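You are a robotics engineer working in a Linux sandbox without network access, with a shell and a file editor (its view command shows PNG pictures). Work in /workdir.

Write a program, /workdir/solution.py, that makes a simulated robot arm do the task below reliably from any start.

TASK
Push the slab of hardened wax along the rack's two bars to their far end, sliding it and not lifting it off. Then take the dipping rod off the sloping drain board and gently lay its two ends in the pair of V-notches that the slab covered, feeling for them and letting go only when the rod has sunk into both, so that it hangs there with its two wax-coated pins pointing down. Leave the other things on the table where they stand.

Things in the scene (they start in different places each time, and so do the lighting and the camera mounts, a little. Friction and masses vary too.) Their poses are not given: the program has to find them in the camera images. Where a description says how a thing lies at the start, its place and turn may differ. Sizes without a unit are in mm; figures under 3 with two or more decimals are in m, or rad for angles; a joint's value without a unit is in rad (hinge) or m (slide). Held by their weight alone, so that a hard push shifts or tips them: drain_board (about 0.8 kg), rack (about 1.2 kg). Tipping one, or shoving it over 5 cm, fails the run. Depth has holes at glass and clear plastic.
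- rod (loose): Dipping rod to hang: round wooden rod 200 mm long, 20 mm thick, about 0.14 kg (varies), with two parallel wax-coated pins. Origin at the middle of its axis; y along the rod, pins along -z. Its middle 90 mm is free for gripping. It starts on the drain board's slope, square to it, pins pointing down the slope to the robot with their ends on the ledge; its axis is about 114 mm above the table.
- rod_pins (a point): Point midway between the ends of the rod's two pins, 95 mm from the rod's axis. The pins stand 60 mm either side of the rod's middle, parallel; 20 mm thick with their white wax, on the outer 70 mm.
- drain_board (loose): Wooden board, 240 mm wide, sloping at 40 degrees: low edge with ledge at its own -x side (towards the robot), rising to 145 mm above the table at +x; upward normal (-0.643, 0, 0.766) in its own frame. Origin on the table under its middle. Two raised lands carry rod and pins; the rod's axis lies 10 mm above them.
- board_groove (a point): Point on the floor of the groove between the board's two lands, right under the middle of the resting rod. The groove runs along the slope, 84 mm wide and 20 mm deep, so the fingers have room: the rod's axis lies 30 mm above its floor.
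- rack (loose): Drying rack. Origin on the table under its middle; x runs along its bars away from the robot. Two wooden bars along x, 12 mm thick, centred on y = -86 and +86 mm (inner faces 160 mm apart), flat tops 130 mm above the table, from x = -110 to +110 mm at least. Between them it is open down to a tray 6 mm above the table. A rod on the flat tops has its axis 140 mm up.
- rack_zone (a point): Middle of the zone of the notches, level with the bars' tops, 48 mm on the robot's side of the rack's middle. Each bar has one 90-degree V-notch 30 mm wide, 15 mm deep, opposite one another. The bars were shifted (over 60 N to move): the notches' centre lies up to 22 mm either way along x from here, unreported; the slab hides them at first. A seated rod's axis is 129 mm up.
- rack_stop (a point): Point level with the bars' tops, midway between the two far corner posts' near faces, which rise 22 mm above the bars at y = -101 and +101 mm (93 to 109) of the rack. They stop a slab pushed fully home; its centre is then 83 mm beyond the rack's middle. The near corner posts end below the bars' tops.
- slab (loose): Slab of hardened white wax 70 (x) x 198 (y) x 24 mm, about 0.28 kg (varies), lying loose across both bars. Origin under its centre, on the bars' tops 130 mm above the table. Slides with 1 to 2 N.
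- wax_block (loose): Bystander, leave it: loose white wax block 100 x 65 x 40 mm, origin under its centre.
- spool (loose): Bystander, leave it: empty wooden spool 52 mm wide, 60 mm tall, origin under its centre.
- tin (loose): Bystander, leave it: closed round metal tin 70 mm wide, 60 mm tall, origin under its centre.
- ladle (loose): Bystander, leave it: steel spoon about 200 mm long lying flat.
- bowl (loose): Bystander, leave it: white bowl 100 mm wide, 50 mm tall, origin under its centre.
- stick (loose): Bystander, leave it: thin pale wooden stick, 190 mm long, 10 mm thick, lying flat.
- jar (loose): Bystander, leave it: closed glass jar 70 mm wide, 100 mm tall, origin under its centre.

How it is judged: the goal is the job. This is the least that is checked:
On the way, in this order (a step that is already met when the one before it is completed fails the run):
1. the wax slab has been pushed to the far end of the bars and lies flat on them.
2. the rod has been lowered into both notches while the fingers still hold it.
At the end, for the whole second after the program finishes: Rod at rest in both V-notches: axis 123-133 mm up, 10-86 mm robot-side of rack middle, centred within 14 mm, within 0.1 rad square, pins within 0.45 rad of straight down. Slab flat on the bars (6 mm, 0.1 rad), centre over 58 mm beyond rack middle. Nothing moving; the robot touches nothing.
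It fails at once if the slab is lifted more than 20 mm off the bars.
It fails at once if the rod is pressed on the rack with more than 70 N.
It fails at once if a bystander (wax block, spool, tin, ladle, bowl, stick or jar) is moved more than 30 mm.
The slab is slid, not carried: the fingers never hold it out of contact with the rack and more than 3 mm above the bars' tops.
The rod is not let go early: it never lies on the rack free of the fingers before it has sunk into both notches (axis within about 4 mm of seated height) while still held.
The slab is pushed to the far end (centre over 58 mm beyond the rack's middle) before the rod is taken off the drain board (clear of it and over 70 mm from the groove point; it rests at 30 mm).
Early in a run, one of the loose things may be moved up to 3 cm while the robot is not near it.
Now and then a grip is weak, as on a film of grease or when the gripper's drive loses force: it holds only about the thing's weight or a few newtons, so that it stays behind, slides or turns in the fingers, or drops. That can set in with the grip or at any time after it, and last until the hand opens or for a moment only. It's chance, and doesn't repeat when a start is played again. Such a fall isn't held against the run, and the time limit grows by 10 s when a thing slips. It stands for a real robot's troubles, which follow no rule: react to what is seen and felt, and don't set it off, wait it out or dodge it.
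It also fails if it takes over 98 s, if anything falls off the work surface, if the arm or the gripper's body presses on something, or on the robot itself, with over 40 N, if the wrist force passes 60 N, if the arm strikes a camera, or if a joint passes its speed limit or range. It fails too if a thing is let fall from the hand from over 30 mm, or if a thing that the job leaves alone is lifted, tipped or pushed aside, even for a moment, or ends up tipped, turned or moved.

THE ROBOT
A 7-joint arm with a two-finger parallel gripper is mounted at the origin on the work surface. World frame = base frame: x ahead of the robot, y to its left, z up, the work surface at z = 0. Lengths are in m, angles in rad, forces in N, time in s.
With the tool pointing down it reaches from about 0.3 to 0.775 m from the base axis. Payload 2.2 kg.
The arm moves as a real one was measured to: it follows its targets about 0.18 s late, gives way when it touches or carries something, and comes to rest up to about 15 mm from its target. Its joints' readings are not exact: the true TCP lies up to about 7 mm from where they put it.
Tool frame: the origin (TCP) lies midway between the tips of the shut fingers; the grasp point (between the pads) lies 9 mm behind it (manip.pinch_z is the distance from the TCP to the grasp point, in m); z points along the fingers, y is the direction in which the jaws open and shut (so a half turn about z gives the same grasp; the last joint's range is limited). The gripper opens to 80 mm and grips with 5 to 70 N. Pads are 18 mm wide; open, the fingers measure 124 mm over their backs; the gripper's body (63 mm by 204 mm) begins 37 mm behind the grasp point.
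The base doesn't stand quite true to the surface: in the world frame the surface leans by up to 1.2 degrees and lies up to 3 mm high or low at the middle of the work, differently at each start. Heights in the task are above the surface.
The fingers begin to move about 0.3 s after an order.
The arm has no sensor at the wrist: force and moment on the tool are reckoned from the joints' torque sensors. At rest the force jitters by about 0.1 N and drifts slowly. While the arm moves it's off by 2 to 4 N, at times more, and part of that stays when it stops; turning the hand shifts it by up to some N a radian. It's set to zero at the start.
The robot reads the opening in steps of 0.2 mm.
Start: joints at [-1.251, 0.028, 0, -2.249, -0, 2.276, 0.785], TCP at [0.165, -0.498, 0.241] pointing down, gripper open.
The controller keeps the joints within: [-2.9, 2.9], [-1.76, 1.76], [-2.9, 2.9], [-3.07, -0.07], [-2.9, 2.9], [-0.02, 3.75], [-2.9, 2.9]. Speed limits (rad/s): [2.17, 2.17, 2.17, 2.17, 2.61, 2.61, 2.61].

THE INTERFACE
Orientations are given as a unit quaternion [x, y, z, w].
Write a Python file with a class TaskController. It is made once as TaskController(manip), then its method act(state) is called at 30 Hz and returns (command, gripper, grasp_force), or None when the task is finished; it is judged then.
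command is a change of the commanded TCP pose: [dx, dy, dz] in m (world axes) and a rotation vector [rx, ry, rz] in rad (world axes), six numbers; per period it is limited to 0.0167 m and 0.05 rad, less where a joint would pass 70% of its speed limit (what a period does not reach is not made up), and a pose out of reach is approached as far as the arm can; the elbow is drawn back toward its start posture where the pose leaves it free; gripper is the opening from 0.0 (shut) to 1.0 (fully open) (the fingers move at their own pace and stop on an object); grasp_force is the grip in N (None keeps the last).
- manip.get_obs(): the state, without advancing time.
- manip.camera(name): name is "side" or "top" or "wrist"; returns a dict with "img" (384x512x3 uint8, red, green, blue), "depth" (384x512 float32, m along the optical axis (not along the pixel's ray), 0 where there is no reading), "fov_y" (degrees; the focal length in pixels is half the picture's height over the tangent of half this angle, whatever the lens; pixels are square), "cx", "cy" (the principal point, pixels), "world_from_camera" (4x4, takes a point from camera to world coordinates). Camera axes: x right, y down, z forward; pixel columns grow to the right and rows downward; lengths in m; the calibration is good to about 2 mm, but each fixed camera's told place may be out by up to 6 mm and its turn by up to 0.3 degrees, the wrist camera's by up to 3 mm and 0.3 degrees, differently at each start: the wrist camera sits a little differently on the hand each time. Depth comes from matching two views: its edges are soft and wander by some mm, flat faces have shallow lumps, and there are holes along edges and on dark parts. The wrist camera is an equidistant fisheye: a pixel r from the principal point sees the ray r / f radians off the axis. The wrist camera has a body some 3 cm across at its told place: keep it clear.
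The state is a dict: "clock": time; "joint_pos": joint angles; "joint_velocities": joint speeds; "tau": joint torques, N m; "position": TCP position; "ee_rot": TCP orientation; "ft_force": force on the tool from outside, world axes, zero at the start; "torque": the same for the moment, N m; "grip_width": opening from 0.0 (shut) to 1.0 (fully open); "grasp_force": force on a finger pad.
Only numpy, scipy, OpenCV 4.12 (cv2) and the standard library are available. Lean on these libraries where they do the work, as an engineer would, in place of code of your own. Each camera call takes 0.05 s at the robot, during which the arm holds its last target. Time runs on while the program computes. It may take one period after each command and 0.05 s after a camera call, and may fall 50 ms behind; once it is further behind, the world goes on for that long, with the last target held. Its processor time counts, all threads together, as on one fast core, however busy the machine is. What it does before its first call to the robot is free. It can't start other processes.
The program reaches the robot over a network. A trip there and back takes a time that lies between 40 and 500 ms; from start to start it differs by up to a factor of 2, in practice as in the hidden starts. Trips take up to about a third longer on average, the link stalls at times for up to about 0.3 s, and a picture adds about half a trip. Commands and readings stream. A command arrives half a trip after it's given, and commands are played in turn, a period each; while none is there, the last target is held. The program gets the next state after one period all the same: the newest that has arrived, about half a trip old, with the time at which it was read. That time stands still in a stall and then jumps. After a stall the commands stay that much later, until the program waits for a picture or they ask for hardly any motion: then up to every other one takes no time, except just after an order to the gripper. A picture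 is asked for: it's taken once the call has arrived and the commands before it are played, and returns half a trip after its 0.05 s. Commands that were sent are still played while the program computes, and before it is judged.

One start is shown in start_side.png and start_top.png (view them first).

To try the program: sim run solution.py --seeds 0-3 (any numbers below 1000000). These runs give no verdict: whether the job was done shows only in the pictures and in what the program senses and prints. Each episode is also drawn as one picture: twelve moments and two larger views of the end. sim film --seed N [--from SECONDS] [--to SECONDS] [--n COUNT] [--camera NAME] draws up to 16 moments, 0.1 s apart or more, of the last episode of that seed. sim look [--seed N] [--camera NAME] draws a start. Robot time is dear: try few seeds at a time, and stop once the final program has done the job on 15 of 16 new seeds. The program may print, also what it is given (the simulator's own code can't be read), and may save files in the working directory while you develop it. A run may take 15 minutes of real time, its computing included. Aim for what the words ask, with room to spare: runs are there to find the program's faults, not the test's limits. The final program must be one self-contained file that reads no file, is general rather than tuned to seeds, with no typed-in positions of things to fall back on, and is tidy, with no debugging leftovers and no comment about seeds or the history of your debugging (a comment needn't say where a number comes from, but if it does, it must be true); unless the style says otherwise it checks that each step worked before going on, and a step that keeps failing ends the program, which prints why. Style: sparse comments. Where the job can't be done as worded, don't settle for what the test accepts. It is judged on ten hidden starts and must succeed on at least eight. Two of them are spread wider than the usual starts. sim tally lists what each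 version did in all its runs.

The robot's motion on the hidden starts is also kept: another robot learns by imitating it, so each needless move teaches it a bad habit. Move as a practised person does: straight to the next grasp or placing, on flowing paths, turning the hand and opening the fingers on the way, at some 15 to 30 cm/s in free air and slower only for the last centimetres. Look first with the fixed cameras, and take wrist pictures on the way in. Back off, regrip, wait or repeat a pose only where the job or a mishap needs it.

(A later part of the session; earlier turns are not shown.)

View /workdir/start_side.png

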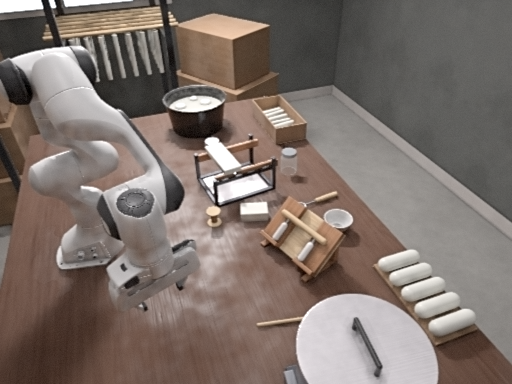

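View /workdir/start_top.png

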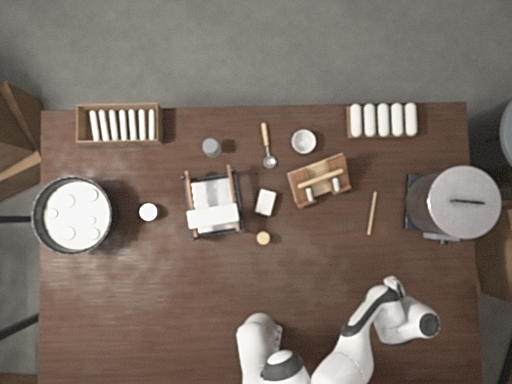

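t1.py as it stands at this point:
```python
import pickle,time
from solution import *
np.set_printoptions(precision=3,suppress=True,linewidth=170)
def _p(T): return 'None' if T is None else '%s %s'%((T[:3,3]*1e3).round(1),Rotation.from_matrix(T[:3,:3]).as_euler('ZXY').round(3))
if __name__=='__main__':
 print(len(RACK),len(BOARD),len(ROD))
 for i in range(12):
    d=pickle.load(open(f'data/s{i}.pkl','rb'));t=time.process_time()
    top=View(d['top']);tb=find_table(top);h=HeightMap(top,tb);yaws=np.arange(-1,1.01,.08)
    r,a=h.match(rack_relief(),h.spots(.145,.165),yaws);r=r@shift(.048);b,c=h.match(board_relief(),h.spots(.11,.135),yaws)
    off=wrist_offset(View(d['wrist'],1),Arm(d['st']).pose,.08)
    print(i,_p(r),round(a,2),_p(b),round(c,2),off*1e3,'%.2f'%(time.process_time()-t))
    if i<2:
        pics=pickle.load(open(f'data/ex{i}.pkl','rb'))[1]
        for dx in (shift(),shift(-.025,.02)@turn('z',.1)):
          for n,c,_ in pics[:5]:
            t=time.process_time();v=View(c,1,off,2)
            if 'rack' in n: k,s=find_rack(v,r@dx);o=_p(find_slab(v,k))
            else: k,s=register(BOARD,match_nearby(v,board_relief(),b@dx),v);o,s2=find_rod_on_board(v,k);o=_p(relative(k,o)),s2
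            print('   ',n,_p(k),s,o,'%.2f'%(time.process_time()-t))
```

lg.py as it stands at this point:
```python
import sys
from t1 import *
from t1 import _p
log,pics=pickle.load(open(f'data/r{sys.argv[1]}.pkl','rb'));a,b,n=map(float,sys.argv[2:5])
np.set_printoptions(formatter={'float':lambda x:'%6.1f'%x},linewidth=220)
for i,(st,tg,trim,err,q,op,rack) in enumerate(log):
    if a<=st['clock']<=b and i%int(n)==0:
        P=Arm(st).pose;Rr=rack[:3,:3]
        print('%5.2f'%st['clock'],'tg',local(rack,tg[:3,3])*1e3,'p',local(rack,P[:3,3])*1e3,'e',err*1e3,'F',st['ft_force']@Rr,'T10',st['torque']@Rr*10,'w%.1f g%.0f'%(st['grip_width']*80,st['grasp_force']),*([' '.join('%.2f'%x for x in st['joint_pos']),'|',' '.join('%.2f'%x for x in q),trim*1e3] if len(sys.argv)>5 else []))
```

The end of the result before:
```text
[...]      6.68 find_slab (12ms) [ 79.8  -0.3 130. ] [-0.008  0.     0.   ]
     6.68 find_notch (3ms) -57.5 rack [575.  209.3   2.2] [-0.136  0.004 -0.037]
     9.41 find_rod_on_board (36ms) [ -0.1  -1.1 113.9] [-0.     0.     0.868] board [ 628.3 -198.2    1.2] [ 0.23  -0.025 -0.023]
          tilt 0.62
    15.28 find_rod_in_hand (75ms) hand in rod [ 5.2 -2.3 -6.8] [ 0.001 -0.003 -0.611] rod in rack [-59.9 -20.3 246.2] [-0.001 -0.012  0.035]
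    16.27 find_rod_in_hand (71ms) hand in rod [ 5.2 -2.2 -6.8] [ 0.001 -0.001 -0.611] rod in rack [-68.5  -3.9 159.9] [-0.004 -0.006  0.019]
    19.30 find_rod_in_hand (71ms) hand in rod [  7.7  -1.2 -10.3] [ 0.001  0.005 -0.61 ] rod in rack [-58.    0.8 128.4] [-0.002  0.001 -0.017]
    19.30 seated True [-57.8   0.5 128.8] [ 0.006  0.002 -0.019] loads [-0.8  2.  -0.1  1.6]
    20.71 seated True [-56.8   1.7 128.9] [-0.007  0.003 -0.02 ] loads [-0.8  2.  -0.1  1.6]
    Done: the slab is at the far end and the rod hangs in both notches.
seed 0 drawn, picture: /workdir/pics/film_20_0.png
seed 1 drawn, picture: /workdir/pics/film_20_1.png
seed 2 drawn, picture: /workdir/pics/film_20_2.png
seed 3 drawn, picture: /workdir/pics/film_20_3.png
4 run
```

```bash
cd /workdir; cat > lg.py <<'E'
import sys
from t1 import *
log,pics=pickle.load(open(f'data/r{sys.argv[1]}.pkl','rb'));a,b,n=map(float,sys.argv[2:5])
f=lambda v,m='%4.0f':' '.join(m%x for x in v)
for i,(st,tg,trim,err,q,op,rack,sent) in enumerate(log):
    if a<=st['clock']<=b and i%int(n)==0:
        P=Arm(st).pose;Rr=rack[:3,:3];F=st['ft_force'];T=st['torque']-np.cross(.1122*P[:3,2],F)
        print('%5.2f'%st['clock'],'tg',f(local(rack,tg[:3,3])*1e3,'%6.1f'),'p',f(local(rack,P[:3,3])*1e3,'%6.1f'),'e',f(err*1e3,'%3.0f'),'tr',f(trim*1e3,'%3.0f'),'F',f(F@Rr,'%5.1f'),'T',f(T@Rr/.086,'%5.1f'),'w%.1f g%.0f'%(st['grip_width']*80,st['grasp_force']),*([f(st['joint_pos'],'%.2f'),'|',f(q,'%.2f')] if len(sys.argv)>5 else []))
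E
python3 lg.py 0 1.5 8.5 5; python3 lg.py 0 10.5 16 4 q; python3 lg.py 3 16 20 3;  OMP_NUM_THREADS=1 python3 jm.py r0 r3
```

```text
 1.61 tg -121.9  -20.4  226.4 p -156.7  -74.6  229.8 e  -5   2   0   2 -15  18 tr  -1   1   0  -1  -2   0 F  -7.5  -2.4  -2.0 T  -3.1   5.8   3.0 w80.0 g0
 1.77 tg -108.7   -3.1  225.2 p -130.1  -39.2  226.5 e  -5   2   1   3 -15  20 tr  -2   1   0  -1  -3   1 F  -8.4  -2.6  -0.8 T  -2.9   6.1   4.1 w80.0 g0
 2.11 tg -103.4    2.5  210.7 p  -98.4    6.9  222.5 e  -4  -0  -1   8  -9  22 tr  -2   1   0   0  -5   5 F -10.3  -2.2  -2.8 T  -3.5   7.6   5.6 w80.0 g0
 2.27 tg -104.3   -0.0  181.7 p  -98.0    6.4  220.2 e  -5  -1  -1  10  -2  -4 tr  -4   1  -0   2  -6   7 F -12.7  -2.2   1.1 T  -1.8   9.2   7.0 w80.0 g0
 2.44 tg -104.3   -0.0  151.9 p -103.3    3.6  198.5 e  -0  -2   0   4   4   2 tr  -4   1  -0   4  -6   6 F  -9.5  -2.9   0.4 T  -2.2   6.7   5.0 w80.0 g0
 2.61 tg  -99.8   -0.0  138.0 p -108.4    3.2  162.6 e   4  -3   0  -5   1   8 tr  -4   0  -0   4  -6   7 F  -9.3  -3.8  -0.7 T  -2.5   6.7   4.7 w80.0 g0
 2.77 tg  -87.9   -0.0  138.0 p -108.8    2.8  135.7 e   9  -2   2 -13  -0   3 tr  -3  -0  -0   2  -6   8 F -11.2  -2.2  -2.0 T  -1.3   7.5   5.9 w80.0 g0
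 2.94 tg  -70.4   -0.0  138.0 p -100.9    1.3  133.2 e   4  -1   7  -7   6  -2 tr  -2  -0   1  -0  -5   7 F  -9.1  -2.8  -0.3 T  -1.7   6.4   4.6 w80.0 g0
 3.11 tg  -49.4   -0.0  138.0 p  -85.6    1.3  139.3 e   0  -1  -1   0  13  -3 tr  -2  -0   1  -0  -3   7 F -10.3  -3.3  -2.5 T  -3.4   8.0   4.7 w80.0 g0
 3.27 tg  -27.1   -0.0  138.0 p  -67.5    2.5  141.6 e   0  -3  -4   0   9  -3 tr  -2  -1   1  -0  -1   6 F -12.1  -2.5   0.3 T  -1.2   8.6   6.2 w80.0 g0
 3.44 tg   -5.3   -0.0  138.0 p  -46.1    2.6  141.7 e   0  -3  -4  -1   7  -3 tr  -2  -1   1  -0   0   6 F -13.0  -3.2  -0.4 T  -2.6   9.6   6.6 w80.0 g0
 3.60 tg   13.8   -0.0  138.0 p  -24.9    2.0  141.5 e   0  -2  -3  -2   6  -3 tr  -2  -1   0  -1   1   6 F -12.1  -4.5  -2.0 T  -4.4   9.0   5.9 w80.0 g0
 3.77 tg   28.3   -0.0  138.0 p   -3.0    1.4  141.2 e   0  -1  -3  -3   5  -2 tr  -2  -2  -0  -1   2   5 F -11.5  -4.9   0.3 T  -3.4   8.5   5.6 w80.0 g0
 3.94 tg   36.0   -0.0  138.0 p   14.3    1.3  140.9 e   0  -1  -3  -3   4  -3 tr  -2  -2  -1  -1   2   5 F -12.7  -2.5  -0.1 T  -2.2   9.5   6.7 w80.0 g0
 4.11 tg   36.7   -0.0  138.0 p   26.1    1.3  140.3 e   0  -1  -2  -3   3  -3 tr  -2  -2  -1  -2   3   4 F -10.9  -3.1   0.2 T  -2.5   8.3   5.7 w80.0 g0
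 4.28 tg   29.3   -0.0  147.6 p   30.7    1.2  139.6 e   1  -1  -2  -2   2  -3 tr  -1  -3  -2  -3   4   3 F  -9.8  -3.1  -0.2 T  -2.6   7.6   5.0 w80.0 g0
 4.43 tg    6.8   -0.0  176.9 p   30.4    1.0  139.5 e   3  -1   2  -1  -0  -3 tr  -1  -3  -2  -3   4   3 F  -9.3  -2.2  -3.0 T  -2.9   6.9   5.2 w80.0 g0
 4.61 tg  -17.7   -0.0  208.6 p   23.4   -3.3  155.9 e  -1   3  -0   5 -11   2 tr  -0  -3  -2  -3   3   3 F -11.3  -2.0  -3.0 T  -1.9   8.4   6.6 w80.0 g0
 4.78 tg  -32.6    0.2  224.8 p    2.6   -7.3  194.6 e  -8   6  -6  16 -15   3 tr  -1  -2  -2  -2   2   3 F  -9.7  -4.6  -0.8 T  -3.0   7.0   5.1 w80.0 g0
 5.10 tg  -28.5   13.7  226.1 p  -29.9   -3.3  234.1 e  -5   5  -6  19  -9  14 tr  -2  -1  -3   2   0   5 F -10.9  -3.7   0.3 T  -2.5   7.1   5.3 w80.0 g0
 5.27 tg  -19.6   42.8  227.8 p  -34.1    2.1  227.8 e   3   1  -4   9 -20  -3 tr  -2  -0  -4   5  -4   7 F -10.3  -5.5  -0.0 T  -2.5   6.8   5.0 w80.0 g0
 5.43 tg   -7.3   82.7  228.1 p  -28.8   20.9  223.6 e   3   0   3   3 -19 -11 tr  -1  -0  -4   6  -6   5 F -11.0  -8.2  -1.2 T  -5.6   6.8   5.5 w70.8 g0
 5.60 tg    6.8  128.7  225.4 p  -16.5   55.5  221.9 e   1   0   6   2 -15  -5 tr  -1  -0  -4   6  -8   5 F -11.6  -4.0   0.3 T  -2.2   7.0   6.9 w54.6 g0
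 5.77 tg   21.2  175.9  219.4 p   -3.5   99.8  220.6 e   1  -0   6   5  -7   3 tr  -1  -0  -4   6  -8   5 F -12.7  -6.4  -0.2 T  -4.7   7.7   8.6 w37.8 g0
 5.93 tg   34.6  219.6  210.8 p    8.0  148.1  217.9 e   4  -1   5  10  -0   7 tr  -1  -0  -4   7  -8   5 F -11.2  -7.8  -0.7 T  -6.7   6.0   8.6 w32.3 g0
 6.10 tg   45.4  255.0  201.8 p   21.1  194.7  211.0 e   6  -1   5  12   5   9 tr  -1  -0  -4   7  -8   5 F -11.6  -7.7  -0.1 T  -6.6   5.7   9.4 w32.0 g0
 6.27 tg   52.3  277.4  195.1 p   33.6  235.6  200.9 e   6  -1   6  12   7  11 tr  -1  -1  -3   7  -8   6 F -11.2  -9.7  -1.5 T  -8.2   4.3  10.4 w32.0 g0
 6.60 tg   52.7  281.7  183.2 p   49.0  282.3  187.5 e   4  -1   6   5  10  14 tr  -0  -1  -2   8  -6   8 F -10.1 -11.2   0.1 T  -8.4   3.8  11.3 w32.0 g0
 6.77 tg   48.8  282.6  155.3 p   50.5  283.4  185.9 e   2  -2  -0  -4   7   4 tr   1  -1  -2   8  -4  10 F -11.6 -10.6  -0.3 T  -8.3   3.5  11.1 w32.0 g0
 6.93 tg   45.4  284.8  132.2 p   51.4  282.3  169.2 e  -1  -1   0  -6   8   2 tr   1  -1  -2   7  -3  10 F  -9.5 -11.2   1.3 T  -8.0   3.4  10.4 w32.0 g0
 7.10 tg   44.0  285.6  122.6 p   47.4  283.5  137.1 e  -1   1   0  -9  -2   0 tr   1  -1  -2   6  -3  10 F -11.0 -10.0   0.1 T  -7.1   4.2  10.4 w32.0 g0
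 7.27 tg   42.6  286.5  113.3 p   45.2  285.3  117.4 e  -2   1   1 -11  -9  -2 tr   0  -1  -2   5  -4  10 F  -9.0 -10.4  -0.7 T  -7.6   2.4   9.7 w32.0 g0
 7.43 tg   42.0  286.9  109.3 p   45.2  286.4  111.7 e  -3  -0   1  -9  -6  -4 tr  -0  -1  -2   2  -6   9 F  -9.2 -13.5  -0.7 T  -9.6   2.4  11.4 w32.0 g0
 7.60 tg   42.0  286.9  109.3 p   44.8  287.1  108.6 e  -3  -0   1  -7  -1  -5 tr  -1  -1  -2   0  -6   8 F -10.5 -11.1   5.4 T  -8.4   4.9   9.1 w32.0 g3
 7.77 tg   42.0  286.9  109.3 p   44.8  287.0  108.7 e  -3  -0   1  -5  -1  -6 tr  -2  -1  -1  -1  -7   6 F -10.1 -10.5   4.3 T  -8.1   4.6   8.6 w32.0 g3
 7.92 tg   42.0  286.9  109.3 p   44.8  287.0  108.7 e  -3  -0   1  -3  -0  -7 tr  -2  -1  -1  -3  -7   4 F  -9.9 -10.6   4.0 T  -8.2   4.4   8.7 w32.0 g2
 8.10 tg   42.0  286.9  109.3 p   44.7  287.0  108.7 e  -3  -0   1  -1  -0  -8 tr  -3  -1  -1  -3  -7   2 F  -9.1 -10.0   3.9 T  -7.7   4.1   8.6 w32.0 g2
 8.27 tg   42.0  286.9  109.3 p   44.7  287.0  108.7 e  -3  -0   1   1   0  -9 tr  -4  -2  -1  -3  -7  -0 F  -9.4 -10.2   3.7 T  -7.4   3.9   9.2 w32.0 g2
 8.43 tg   42.0  286.9  109.3 p   44.6  286.9  108.7 e  -3  -0   1   3   1 -10 tr  -5  -2  -1  -2  -7  -3 F  -9.5 -10.5   3.9 T  -6.8   4.0   9.5 w32.0 g2
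10.50 tg    6.7  145.3  263.7 p   33.3  234.8  276.1 e  -4  -2 -12  -0  26   3 tr  -7  -2  -0   6  -0  -5 F -10.1 -10.6  -1.2 T  -9.0   5.8   9.9 w18.9 g45 0.00 -0.12 0.05 -2.31 0.06 2.16 -0.43 | -0.06 -0.21 -0.07 -2.48 0.02 2.37 -0.76
10.63 tg   -2.4  109.5  259.5 p   27.1  199.3  271.3 e  -7   0  -5   0  25   3 tr  -7  -2  -0   6   1  -5 F  -7.8 -12.8  -3.3 T -10.5   5.3   9.1 w18.9 g45 -0.02 -0.15 0.00 -2.37 0.04 2.25 -0.55 | -0.09 -0.23 -0.13 -2.53 0.03 2.47 -0.92
10.77 tg  -10.3   78.4  254.6 p   18.4  159.9  264.5 e  -8   1  -0   1  18   6 tr  -7  -2  -0   6   1  -5 F  -8.5 -11.6  -3.8 T  -9.8   7.0   8.1 w18.9 g45 -0.05 -0.18 -0.05 -2.44 0.03 2.35 -0.69 | -0.10 -0.24 -0.19 -2.57 0.07 2.55 -1.07
10.90 tg  -17.1   51.5  249.5 p    7.8  120.9  258.1 e  -7   1   3   3   8  12 tr  -8  -2  -0   6   2  -5 F  -7.1 -12.5  -5.0 T -10.5   7.1   7.2 w18.9 g45 -0.07 -0.20 -0.11 -2.50 0.03 2.45 -0.84 | -0.11 -0.23 -0.24 -2.59 0.12 2.63 -1.23
11.03 tg  -22.9   28.4  244.4 p   -3.4   85.7  251.7 e  -5   1   4  10  -6  20 tr  -8  -2  -0   6   2  -4 F  -8.4 -12.5  -4.0 T -10.0   9.4   6.7 w18.9 g45 -0.09 -0.21 -0.18 -2.55 0.03 2.54 -0.99 | -0.11 -0.22 -0.30 -2.60 0.19 2.68 -1.39
11.17 tg  -27.7    9.5  239.8 p  -14.1   57.3  245.2 e  -1   1   5  10 -17  22 tr  -8  -2   0   7   1  -3 F  -7.8 -14.3  -5.3 T -12.0   9.6   6.7 w18.9 g45 -0.09 -0.21 -0.24 -2.58 0.07 2.61 -1.14 | -0.10 -0.20 -0.35 -2.60 0.28 2.72 -1.54
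11.52 tg  -29.1   -1.6  235.0 p  -35.8    1.8  234.7 e   8   0   3   1 -28  20 tr  -8  -2   0   7  -1  -1 F  -6.6 -14.7  -3.7 T -11.7  10.8   5.3 w18.9 g45 -0.09 -0.20 -0.37 -2.61 0.24 2.71 -1.52 | -0.09 -0.19 -0.36 -2.60 0.33 2.74 -1.62
11.64 tg  -29.7   -1.1  224.3 p  -38.7   -4.4  233.2 e   9   2   1   0 -30  16 tr  -7  -2   1   7  -7   3 F  -7.6 -13.6  -3.0 T -11.2  12.5   5.3 w18.9 g45 -0.09 -0.20 -0.39 -2.61 0.27 2.72 -1.57 | -0.09 -0.16 -0.35 -2.61 0.37 2.77 -1.65
11.78 tg  -29.8   -1.0  205.6 p  -38.3   -4.5  231.0 e   9   4  -2  -4 -18   7 tr  -5  -1   0   7 -12   5 F  -4.8 -14.3  -3.1 T -12.2  10.8   5.0 w18.9 g45 -0.08 -0.20 -0.39 -2.62 0.29 2.73 -1.60 | -0.08 -0.11 -0.36 -2.62 0.46 2.82 -1.73
11.92 tg  -29.8   -1.0  183.9 p  -38.3   -2.2  220.1 e   9   2  -0  -7 -10   3 tr  -4  -1   0   6 -14   5 F  -4.4 -13.2  -2.2 T -11.4  10.5   4.6 w18.9 g45 -0.07 -0.17 -0.39 -2.63 0.35 2.77 -1.65 | -0.06 -0.05 -0.36 -2.61 0.59 2.86 -1.84
12.05 tg  -29.8   -1.0  163.6 p  -38.6    0.0  199.1 e   9  -0  -0  -9  -8  -1 tr  -4  -1   0   5 -15   5 F  -7.1 -13.8  -3.8 T -12.4  12.2   5.2 w18.9 g45 -0.04 -0.12 -0.40 -2.64 0.47 2.82 -1.75 | -0.05 0.01 -0.34 -2.60 0.74 2.89 -1.97
12.18 tg  -29.8   -1.0  149.1 p  -40.3    0.9  174.7 e  11  -1   0  -5 -10  -5 tr  -3  -1   0   4 -15   5 F  -6.7 -13.6  -5.8 T -12.4  11.8   5.0 w18.9 g45 -0.02 -0.05 -0.40 -2.64 0.62 2.87 -1.88 | -0.07 0.06 -0.31 -2.58 0.86 2.91 -2.06
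12.48 tg  -29.5   -1.1  144.8 p  -38.8    1.9  141.3 e  10  -2   1  -0  -9  -3 tr  -2  -1   0   4 -17   5 F  -3.6 -14.4  -3.6 T -12.6  10.2   4.6 w18.9 g45 -0.02 0.06 -0.35 -2.60 0.91 2.92 -2.12 | -0.08 0.07 -0.29 -2.58 0.90 2.91 -2.10
12.62 tg  -29.5   -1.1  139.4 p  -36.4    1.7  138.8 e   7  -2   3   0  -6  -5 tr  -1  -1   1   4 -18   4 F  -5.6 -13.7  -3.9 T -12.0  11.8   4.8 w18.9 g45 -0.03 0.08 -0.34 -2.59 0.94 2.92 -2.14 | -0.10 0.09 -0.27 -2.57 0.94 2.92 -2.13
12.75 tg  -29.6   -1.0  132.6 p  -34.8    1.2  139.7 e   6  -2   1  -2   2  -2 tr   0  -2   1   4 -19   3 F  -6.1 -12.9  -3.2 T -11.3  12.1   4.6 w18.9 g45 -0.04 0.08 -0.32 -2.59 0.96 2.92 -2.15 | -0.11 0.11 -0.25 -2.56 0.98 2.93 -2.17
12.88 tg  -29.6   -1.0  128.3 p  -34.4    0.9  138.2 e   5  -1  -0  -4   8  -1 tr   1  -2   1   3 -17   3 F  -6.0 -13.8  -2.9 T -12.2  12.1   4.7 w18.9 g45 -0.06 0.08 -0.30 -2.58 0.99 2.92 -2.18 | -0.12 0.12 -0.23 -2.56 1.01 2.93 -2.19
13.02 tg  -29.6   -1.0  126.8 p  -34.2    0.7  133.2 e   5  -1   0  -5   9  -0 tr   2  -3   1   2 -16   2 F  -5.2 -15.4  -4.0 T -13.7  11.5   4.8 w18.9 g45 -0.08 0.10 -0.27 -2.57 1.02 2.93 -2.21 | -0.14 0.13 -0.22 -2.56 1.02 2.94 -2.20
13.15 tg  -29.6   -1.0  125.4 p  -33.1    0.6  128.7 e   4  -1   0  -5   6   1 tr   3  -3   1   1 -14   3 F  -5.7 -14.0  -3.8 T -12.2  12.0   4.7 w18.9 g45 -0.10 0.12 -0.25 -2.57 1.04 2.93 -2.22 | -0.15 0.13 -0.21 -2.55 1.03 2.94 -2.21
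13.28 tg  -29.7   -1.0  123.8 p  -31.4    0.3  126.8 e   2  -1   0  -4   5   1 tr   3  -3   1   1 -14   3 F  -7.5 -16.3  -4.3 T -14.2  13.2   5.7 w18.9 g45 -0.12 0.13 -0.23 -2.56 1.04 2.93 -2.22 | -0.16 0.14 -0.20 -2.55 1.04 2.94 -2.22
13.42 tg  -30.0   -1.0  122.3 p  -30.2   -0.1  125.8 e   1  -1  -0  -3   5   1 tr   3  -3   1   1 -14   3 F  -9.3 -13.9  -3.3 T -12.2  14.9   5.4 w18.9 g45 -0.14 0.13 -0.21 -2.55 1.04 2.94 -2.22 | -0.17 0.14 -0.19 -2.55 1.05 2.94 -2.23
13.55 tg  -30.5   -1.0  120.8 p  -29.9   -0.4  124.7 e   0  -1   0  -3   5   1 tr   3  -3   1   1 -14   3 F  -8.7 -13.1  -3.5 T -11.4  14.3   5.0 w18.9 g45 -0.16 0.13 -0.19 -2.55 1.05 2.94 -2.23 | -0.18 0.15 -0.18 -2.55 1.05 2.94 -2.24
13.68 tg  -30.8   -1.0  119.3 p  -30.3   -0.4  123.2 e   0  -1   0  -3   5   2 tr   3  -3   1   1 -14   3 F  -7.7 -15.1  -3.8 T -13.4  13.6   5.3 w18.9 g45 -0.18 0.14 -0.17 -2.55 1.06 2.94 -2.24 | -0.18 0.15 -0.17 -2.55 1.06 2.94 -2.25
13.82 tg  -31.0   -1.0  117.7 p  -30.2   -0.3  122.3 e   0  -1  -0  -4   6   2 tr   3  -3   1   1 -14   3 F  -5.6 -14.7  -2.9 T -12.6  11.0   4.9 w18.9 g45 -0.19 0.14 -0.16 -2.55 1.06 2.94 -2.24 | -0.19 0.15 -0.16 -2.55 1.07 2.95 -2.26
13.95 tg  -31.0   -1.0  116.3 p  -29.7   -0.5  121.9 e  -1  -1  -1  -4   8   2 tr   3  -3   1   1 -14   3 F  -7.4 -13.4  -2.1 T -11.4  12.7   4.7 w18.9 g45 -0.21 0.14 -0.14 -2.55 1.07 2.95 -2.25 | -0.20 0.16 -0.15 -2.54 1.08 2.95 -2.27
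14.08 tg  -31.1   -1.0  115.1 p  -29.2   -0.6  121.3 e  -1  -1  -1  -3  10   2 tr   3  -3   1   1 -14   3 F  -6.7 -13.1  -1.8 T -11.0  12.0   4.4 w18.9 g45 -0.23 0.14 -0.12 -2.55 1.08 2.95 -2.26 | -0.21 0.16 -0.14 -2.54 1.09 2.94 -2.27
14.22 tg  -31.3   -1.0  114.0 p  -28.6   -0.5  120.7 e  -2  -1  -2  -6  11   3 tr   3  -3   1   1 -14   3 F  -6.9 -13.5  -1.3 T -11.4  12.1   4.6 w18.9 g45 -0.24 0.15 -0.11 -2.54 1.08 2.95 -2.26 | -0.22 0.16 -0.14 -2.54 1.09 2.94 -2.28
14.35 tg  -31.6   -1.0  113.5 p  -28.5   -0.5  120.5 e  -2  -1  -3  -7  13   3 tr   3  -3   1   1 -14   3 F  -9.9 -11.6   3.7 T  -9.7  13.1   5.8 w18.9 g45 -0.26 0.15 -0.09 -2.54 1.09 2.95 -2.27 | -0.22 0.16 -0.13 -2.54 1.09 2.94 -2.28
14.64 tg  -30.8   -1.0  113.9 p  -27.6   -0.6  120.8 e  -3  -1  -6  -1  16   3 tr   3  -3   1   1 -14   3 F -11.6 -11.4   6.1 T  -9.6  13.6   7.2 w18.9 g45 -0.28 0.15 -0.07 -2.54 1.09 2.95 -2.27 | -0.23 0.16 -0.13 -2.54 1.09 2.93 -2.28
14.78 tg  -30.0   -0.9  115.6 p  -27.6   -0.6  120.8 e  -3  -1  -7   4  17   4 tr   3  -3   1   1 -14   3 F -11.2 -11.0   5.9 T  -9.5  13.4   7.1 w18.9 g45 -0.29 0.15 -0.06 -2.54 1.09 2.95 -2.27 | -0.23 0.16 -0.12 -2.54 1.09 2.94 -2.28
14.91 tg  -28.5   -0.7  118.7 p  -27.5   -0.6  120.9 e  -2  -1  -5   4  13   3 tr   3  -3   1   1 -14   3 F -11.1 -11.5   4.7 T -10.3  13.6   7.1 w18.9 g45 -0.30 0.15 -0.05 -2.54 1.09 2.95 -2.27 | -0.24 0.15 -0.12 -2.54 1.10 2.94 -2.28
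15.04 tg  -28.5   -0.7  118.8 p  -27.4   -1.2  121.1 e  -1   0  -2   0   6   2 tr   3  -3   1   1 -14   3 F  -7.8 -14.4  -2.1 T -12.7  13.2   5.1 w25.2 g0 -0.31 0.15 -0.04 -2.54 1.09 2.95 -2.27 | -0.24 0.15 -0.11 -2.54 1.10 2.94 -2.28
15.18 tg  -31.5   -0.8  126.1 p  -26.9   -1.9  121.6 e  -2   1  -2  -0   8   4 tr   3  -3   1   1 -12   3 F  -8.6 -14.8  -1.6 T -12.9  14.2   5.3 w37.8 g0 -0.32 0.15 -0.03 -2.54 1.09 2.95 -2.27 | -0.24 0.12 -0.12 -2.56 1.05 2.93 -2.24
15.31 tg  -38.7   -0.9  143.3 p  -26.9   -1.9  121.6 e  -3   1  -1  -1  10   4 tr   3  -2   1   1 -10   4 F  -7.9 -15.1  -1.9 T -13.4  13.6   5.3 w51.2 g0 -0.33 0.15 -0.03 -2.54 1.09 2.95 -2.27 | -0.24 0.06 -0.14 -2.60 0.94 2.92 -2.14
15.44 tg  -47.0   -1.1  163.3 p  -26.0   -3.1  125.8 e  -5   2  -2  -2  13   8 tr   2  -2   0   0  -8   6 F  -7.6 -14.7  -5.0 T -13.2  12.8   4.9 w59.4 g0 -0.33 0.14 -0.03 -2.54 1.07 2.95 -2.25 | -0.25 -0.02 -0.16 -2.64 0.80 2.89 -2.03
15.57 tg  -53.4   -1.2  178.9 p  -25.8   -3.0  141.3 e -10   1  -4  -8  18   7 tr   1  -2  -0  -0  -6   6 F  -4.5 -15.7  -4.1 T -14.2  10.8   4.7 w59.9 g0 -0.34 0.09 -0.03 -2.56 0.98 2.92 -2.17 | -0.28 -0.08 -0.15 -2.67 0.70 2.86 -1.96
15.71 tg  -55.3   -1.3  183.4 p  -30.9   -3.9  163.7 e -14   1  -6 -12  23   3 tr   1  -2  -1  -1  -4   7 F  -3.8 -13.4  -1.3 T -12.0  10.5   3.8 w59.9 g0 -0.36 0.01 -0.04 -2.59 0.87 2.88 -2.08 | -0.29 -0.10 -0.14 -2.67 0.67 2.85 -1.94
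16.04 tg  -52.3   -2.3  164.2 p  -65.2   -4.1  205.2 e  13  -0  -0   2  -8   5 tr  -3   2   4  -2  -9  13 F  -3.0  -4.5  -4.2 T   0.7   9.1   2.4 w19.2 g29
16.14 tg  -52.3   -2.3  152.5 p  -65.1   -4.9  187.0 e  13   1   0   2 -13   7 tr  -2   2   4  -2 -10  13 F  -3.8  -4.1  -2.7 T   1.3   9.2   2.6 w19.2 g29
16.24 tg  -52.3   -2.3  146.0 p  -64.5   -5.7  169.0 e  13   2   0   2 -17   7 tr  -2   2   4  -2 -11  14 F  -3.2  -2.8  -2.7 T   0.8   9.6   2.1 w19.2 g29
16.51 tg  -50.9   -1.9  144.3 p  -59.5   -5.0  142.1 e   9   2   1   1 -17   0 tr  -1   3   4  -2 -13  14 F  -3.4  -3.3  -3.7 T   0.8   9.3   2.3 w19.2 g29
16.61 tg  -51.3   -2.0  140.0 p  -58.1   -3.7  141.3 e   7   1   2  -0 -13  -0 tr   0   3   4  -2 -16  14 F  -3.6  -2.3  -5.5 T  -0.8   8.8   2.0 w19.2 g29
16.71 tg  -51.8   -2.1  134.8 p  -56.9   -2.5  142.5 e   6  -0   0  -0  -7  -2 tr   1   3   4  -2 -17  14 F  -3.1  -4.1  -4.6 T   0.3   9.0   2.4 w19.2 g29
16.81 tg  -52.2   -2.2  130.7 p  -56.5   -1.9  142.5 e   5  -1  -0  -1  -1  -4 tr   2   3   4  -2 -18  13 F  -4.6  -4.9  -5.1 T   0.3   8.0   3.3 w19.2 g29
16.91 tg  -52.3   -2.2  128.5 p  -56.8   -1.9  140.0 e   5  -1  -1  -1   3  -4 tr   3   3   4  -2 -18  13 F  -4.5  -2.4  -2.3 T   0.4   9.1   2.6 w19.2 g29
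17.00 tg  -52.3   -2.2  127.3 p  -57.0   -2.2  136.1 e   5  -1  -0  -0   3  -4 tr   4   3   4  -2 -17  12 F  -2.3  -2.3  -3.3 T  -0.1  10.1   1.5 w19.2 g29
17.11 tg  -52.3   -2.2  126.2 p  -56.4   -2.4  132.0 e   4  -0  -0   1   4  -4 tr   5   3   4  -2 -17  11 F  -1.2  -3.1  -2.1 T   1.0  11.0   1.2 w19.2 g29
17.20 tg  -52.3   -2.2  125.1 p  -55.3   -2.4  130.1 e   3  -0   0   2   4  -3 tr   5   3   4  -2 -16  11 F  -1.3  -1.2  -2.7 T  -0.3  10.7   0.7 w19.2 g29
17.30 tg  -52.3   -2.2  124.0 p  -54.0   -2.2  129.2 e   2  -0   0   2   5  -2 tr   6   2   4  -1 -15  10 F  -1.7  -2.2  -2.7 T   0.3  10.5   1.2 w19.2 g29
17.41 tg  -52.3   -2.2  122.9 p  -52.8   -2.0  128.6 e   1  -0  -1   2   6  -2 tr   6   2   4  -1 -14  10 F  -4.0  -1.3  -2.2 T  -0.0   9.5   2.1 w19.2 g29
17.51 tg  -52.4   -2.2  121.8 p  -52.2   -1.9  127.8 e  -0  -0  -1   3   7  -1 tr   6   2   4  -1 -14  10 F  -2.6  -2.5  -3.5 T  -0.0   9.7   1.7 w19.2 g29
17.61 tg  -52.4   -2.2  120.6 p  -51.8   -1.9  126.8 e  -1  -0  -1   3   6   0 tr   6   2   4  -1 -14  10 F  -2.1  -2.4  -3.3 T   0.1  10.1   1.6 w19.2 g29
17.71 tg  -52.4   -2.2  119.4 p  -51.6   -1.9  125.6 e  -1  -0  -1   3   6   0 tr   6   2   4  -1 -14  10 F  -2.3  -1.9  -2.6 T   0.2  10.2   1.5 w19.2 g29
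17.81 tg  -52.4   -2.2  118.2 p  -51.6   -2.0  124.3 e  -1  -0  -1   4   6   0 tr   6   2   4  -1 -14  10 F  -1.7  -2.2  -2.8 T   0.3  10.4   1.2 w19.2 g29
17.91 tg  -52.3   -2.2  117.0 p  -51.6   -2.0  123.1 e  -1  -0  -1   4   6   1 tr   6   2   4  -1 -14  10 F  -1.5  -1.8  -3.0 T   0.1  10.4   1.1 w19.2 g29
18.01 tg  -52.3   -2.2  116.0 p  -51.8   -1.8  122.5 e  -1  -0  -1   4   7   1 tr   6   2   4  -1 -14  10 F  -2.6  -2.2  -1.8 T  -0.2  10.2   1.1 w19.2 g29
18.11 tg  -52.4   -2.2  115.1 p  -52.0   -1.7  122.3 e  -0  -0  -2   4   8   1 tr   6   2   4  -1 -14  10 F  -2.9  -3.5  -0.8 T   0.5  10.3   1.2 w19.2 g29
18.21 tg  -52.4   -2.2  114.3 p  -52.1   -1.5  122.1 e  -0  -1  -3   4   9   0 tr   6   2   4  -1 -14  10 F  -2.0  -4.2  -0.2 T   0.6  10.9   0.8 w19.2 g29
18.30 tg  -52.4   -2.2  113.6 p  -52.3   -1.4  122.0 e  -0  -1  -4   4  10   0 tr   6   2   4  -1 -14  10 F  -1.6  -4.0   0.0 T   0.7  11.2   0.5 w19.2 g29
18.41 tg  -52.3   -2.2  113.0 p  -52.4   -1.3  121.7 e   0  -1  -5   2  12   0 tr   6   2   4  -1 -14  10 F  -1.2  -5.2   0.4 T   1.0  11.2   0.5 w19.2 g29
18.51 tg  -52.2   -2.2  112.3 p  -52.4   -1.2  121.5 e   0  -1  -6   1  13   0 tr   6   2   4  -1 -14  10 F  -1.0  -5.7   0.1 T   1.4  11.3   0.5 w19.2 g29
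18.60 tg  -52.1   -2.2  111.7 p  -52.3   -1.1  121.3 e  -0  -1  -6  -1  13   1 tr   6   2   4  -1 -14  10 F  -1.5  -4.7   0.0 T   0.7  10.9   0.8 w19.2 g29
18.71 tg  -52.0   -2.2  111.0 p  -52.1   -1.0  121.0 e  -0  -1  -7  -1  14   1 tr   6   2   4  -1 -14  10 F  -2.2  -3.4  -0.4 T  -0.3  10.3   0.9 w19.2 g29
18.81 tg  -52.0   -2.2  110.2 p  -51.9   -0.8  120.7 e  -1  -1  -7  -2  15   0 tr   6   2   4  -1 -14  10 F  -1.7  -3.0  -0.6 T  -0.6  10.4   0.8 w19.2 g29
18.91 tg  -52.0   -2.2  109.5 p  -51.6   -0.7  120.2 e  -1  -1  -7  -1  15  -1 tr   6   2   4  -1 -14  10 F  -2.2  -3.0   0.2 T  -0.2  10.1   1.3 w19.2 g29
19.01 tg  -52.0   -2.2  108.8 p  -51.3   -0.6  119.8 e  -1  -1  -7   2  15  -1 tr   6   2   4  -1 -14  10 F  -2.9  -3.5  -0.6 T  -0.3   9.3   1.9 w19.2 g29
19.11 tg  -52.0   -2.2  108.1 p  -51.0   -0.6  119.4 e  -1  -1  -8   3  15  -2 tr   6   2   4  -1 -14  10 F  -2.7  -3.1   0.1 T  -0.3   9.2   1.6 w19.2 g29
19.21 tg  -52.1   -2.2  107.5 p  -50.7   -0.5  118.9 e  -1  -1  -8   4  16  -3 tr   6   2   4  -1 -14  10 F  -2.9  -3.5   0.3 T   0.0   9.0   1.9 w19.2 g29
19.30 tg  -51.8   -2.4  107.5 p  -50.1   -0.6  119.0 e  -2  -1 -10   1  16  -4 tr   6   2   4  -1 -14  10 F  -3.1  -3.7   1.3 T   0.5   8.8   2.0 w19.2 g29
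19.57 tg  -51.8   -2.4  107.5 p  -49.5   -0.5  118.0 e  -2  -2 -10   1  17  -4 tr   6   2   4  -1 -14  10 F  -2.7  -4.6   0.6 T   0.8   8.5   2.3 w19.2 g29
19.67 tg  -51.2   -1.9  110.1 p  -49.4   -0.5  118.0 e  -2  -2 -10   1  18  -4 tr   6   2   4  -1 -14  10 F  -3.4  -4.9   1.2 T   0.5   8.5   2.1 w18.9 g45
19.77 tg  -50.3   -1.2  114.1 p  -49.4   -0.5  118.0 e  -2  -1  -9   1  15  -3 tr   6   2   4  -1 -14  10 F  -3.7  -5.2   1.7 T   0.3   8.9   1.9 w18.9 g45
19.88 tg  -50.1   -1.0  114.8 p  -49.4   -0.4  118.0 e  -1  -1  -4   1   7  -2 tr   6   2   4  -1 -14  10 F  -2.3  -4.0  -1.4 T   1.1  10.3   1.8 w19.6 g0
19.98 tg  -50.5   -1.1  115.3 p  -48.4    0.0  118.8 e  -1  -1  -2   0   5  -1 tr   6   2   4  -1 -13  10 F  -2.4  -2.1  -1.2 T   0.1   9.6   1.6 w27.4 g0
r0 [0.091 0.198 0.157 0.194 0.149 0.237 0.175] [ 5.64   6.074  0.975 10.991 21.846  7.414 27.607] [0.167 0.067] [4.208 2.676 3.99  1.023 1.299 1.054]
r3 [0.143 0.2   0.128 0.192 0.202 0.207 0.217] [ 3.321 11.81   3.907 16.438 16.148  5.808 15.446] [0.158 0.06 ] [4.456 3.132 5.963 1.459 1.564 1.386]
```

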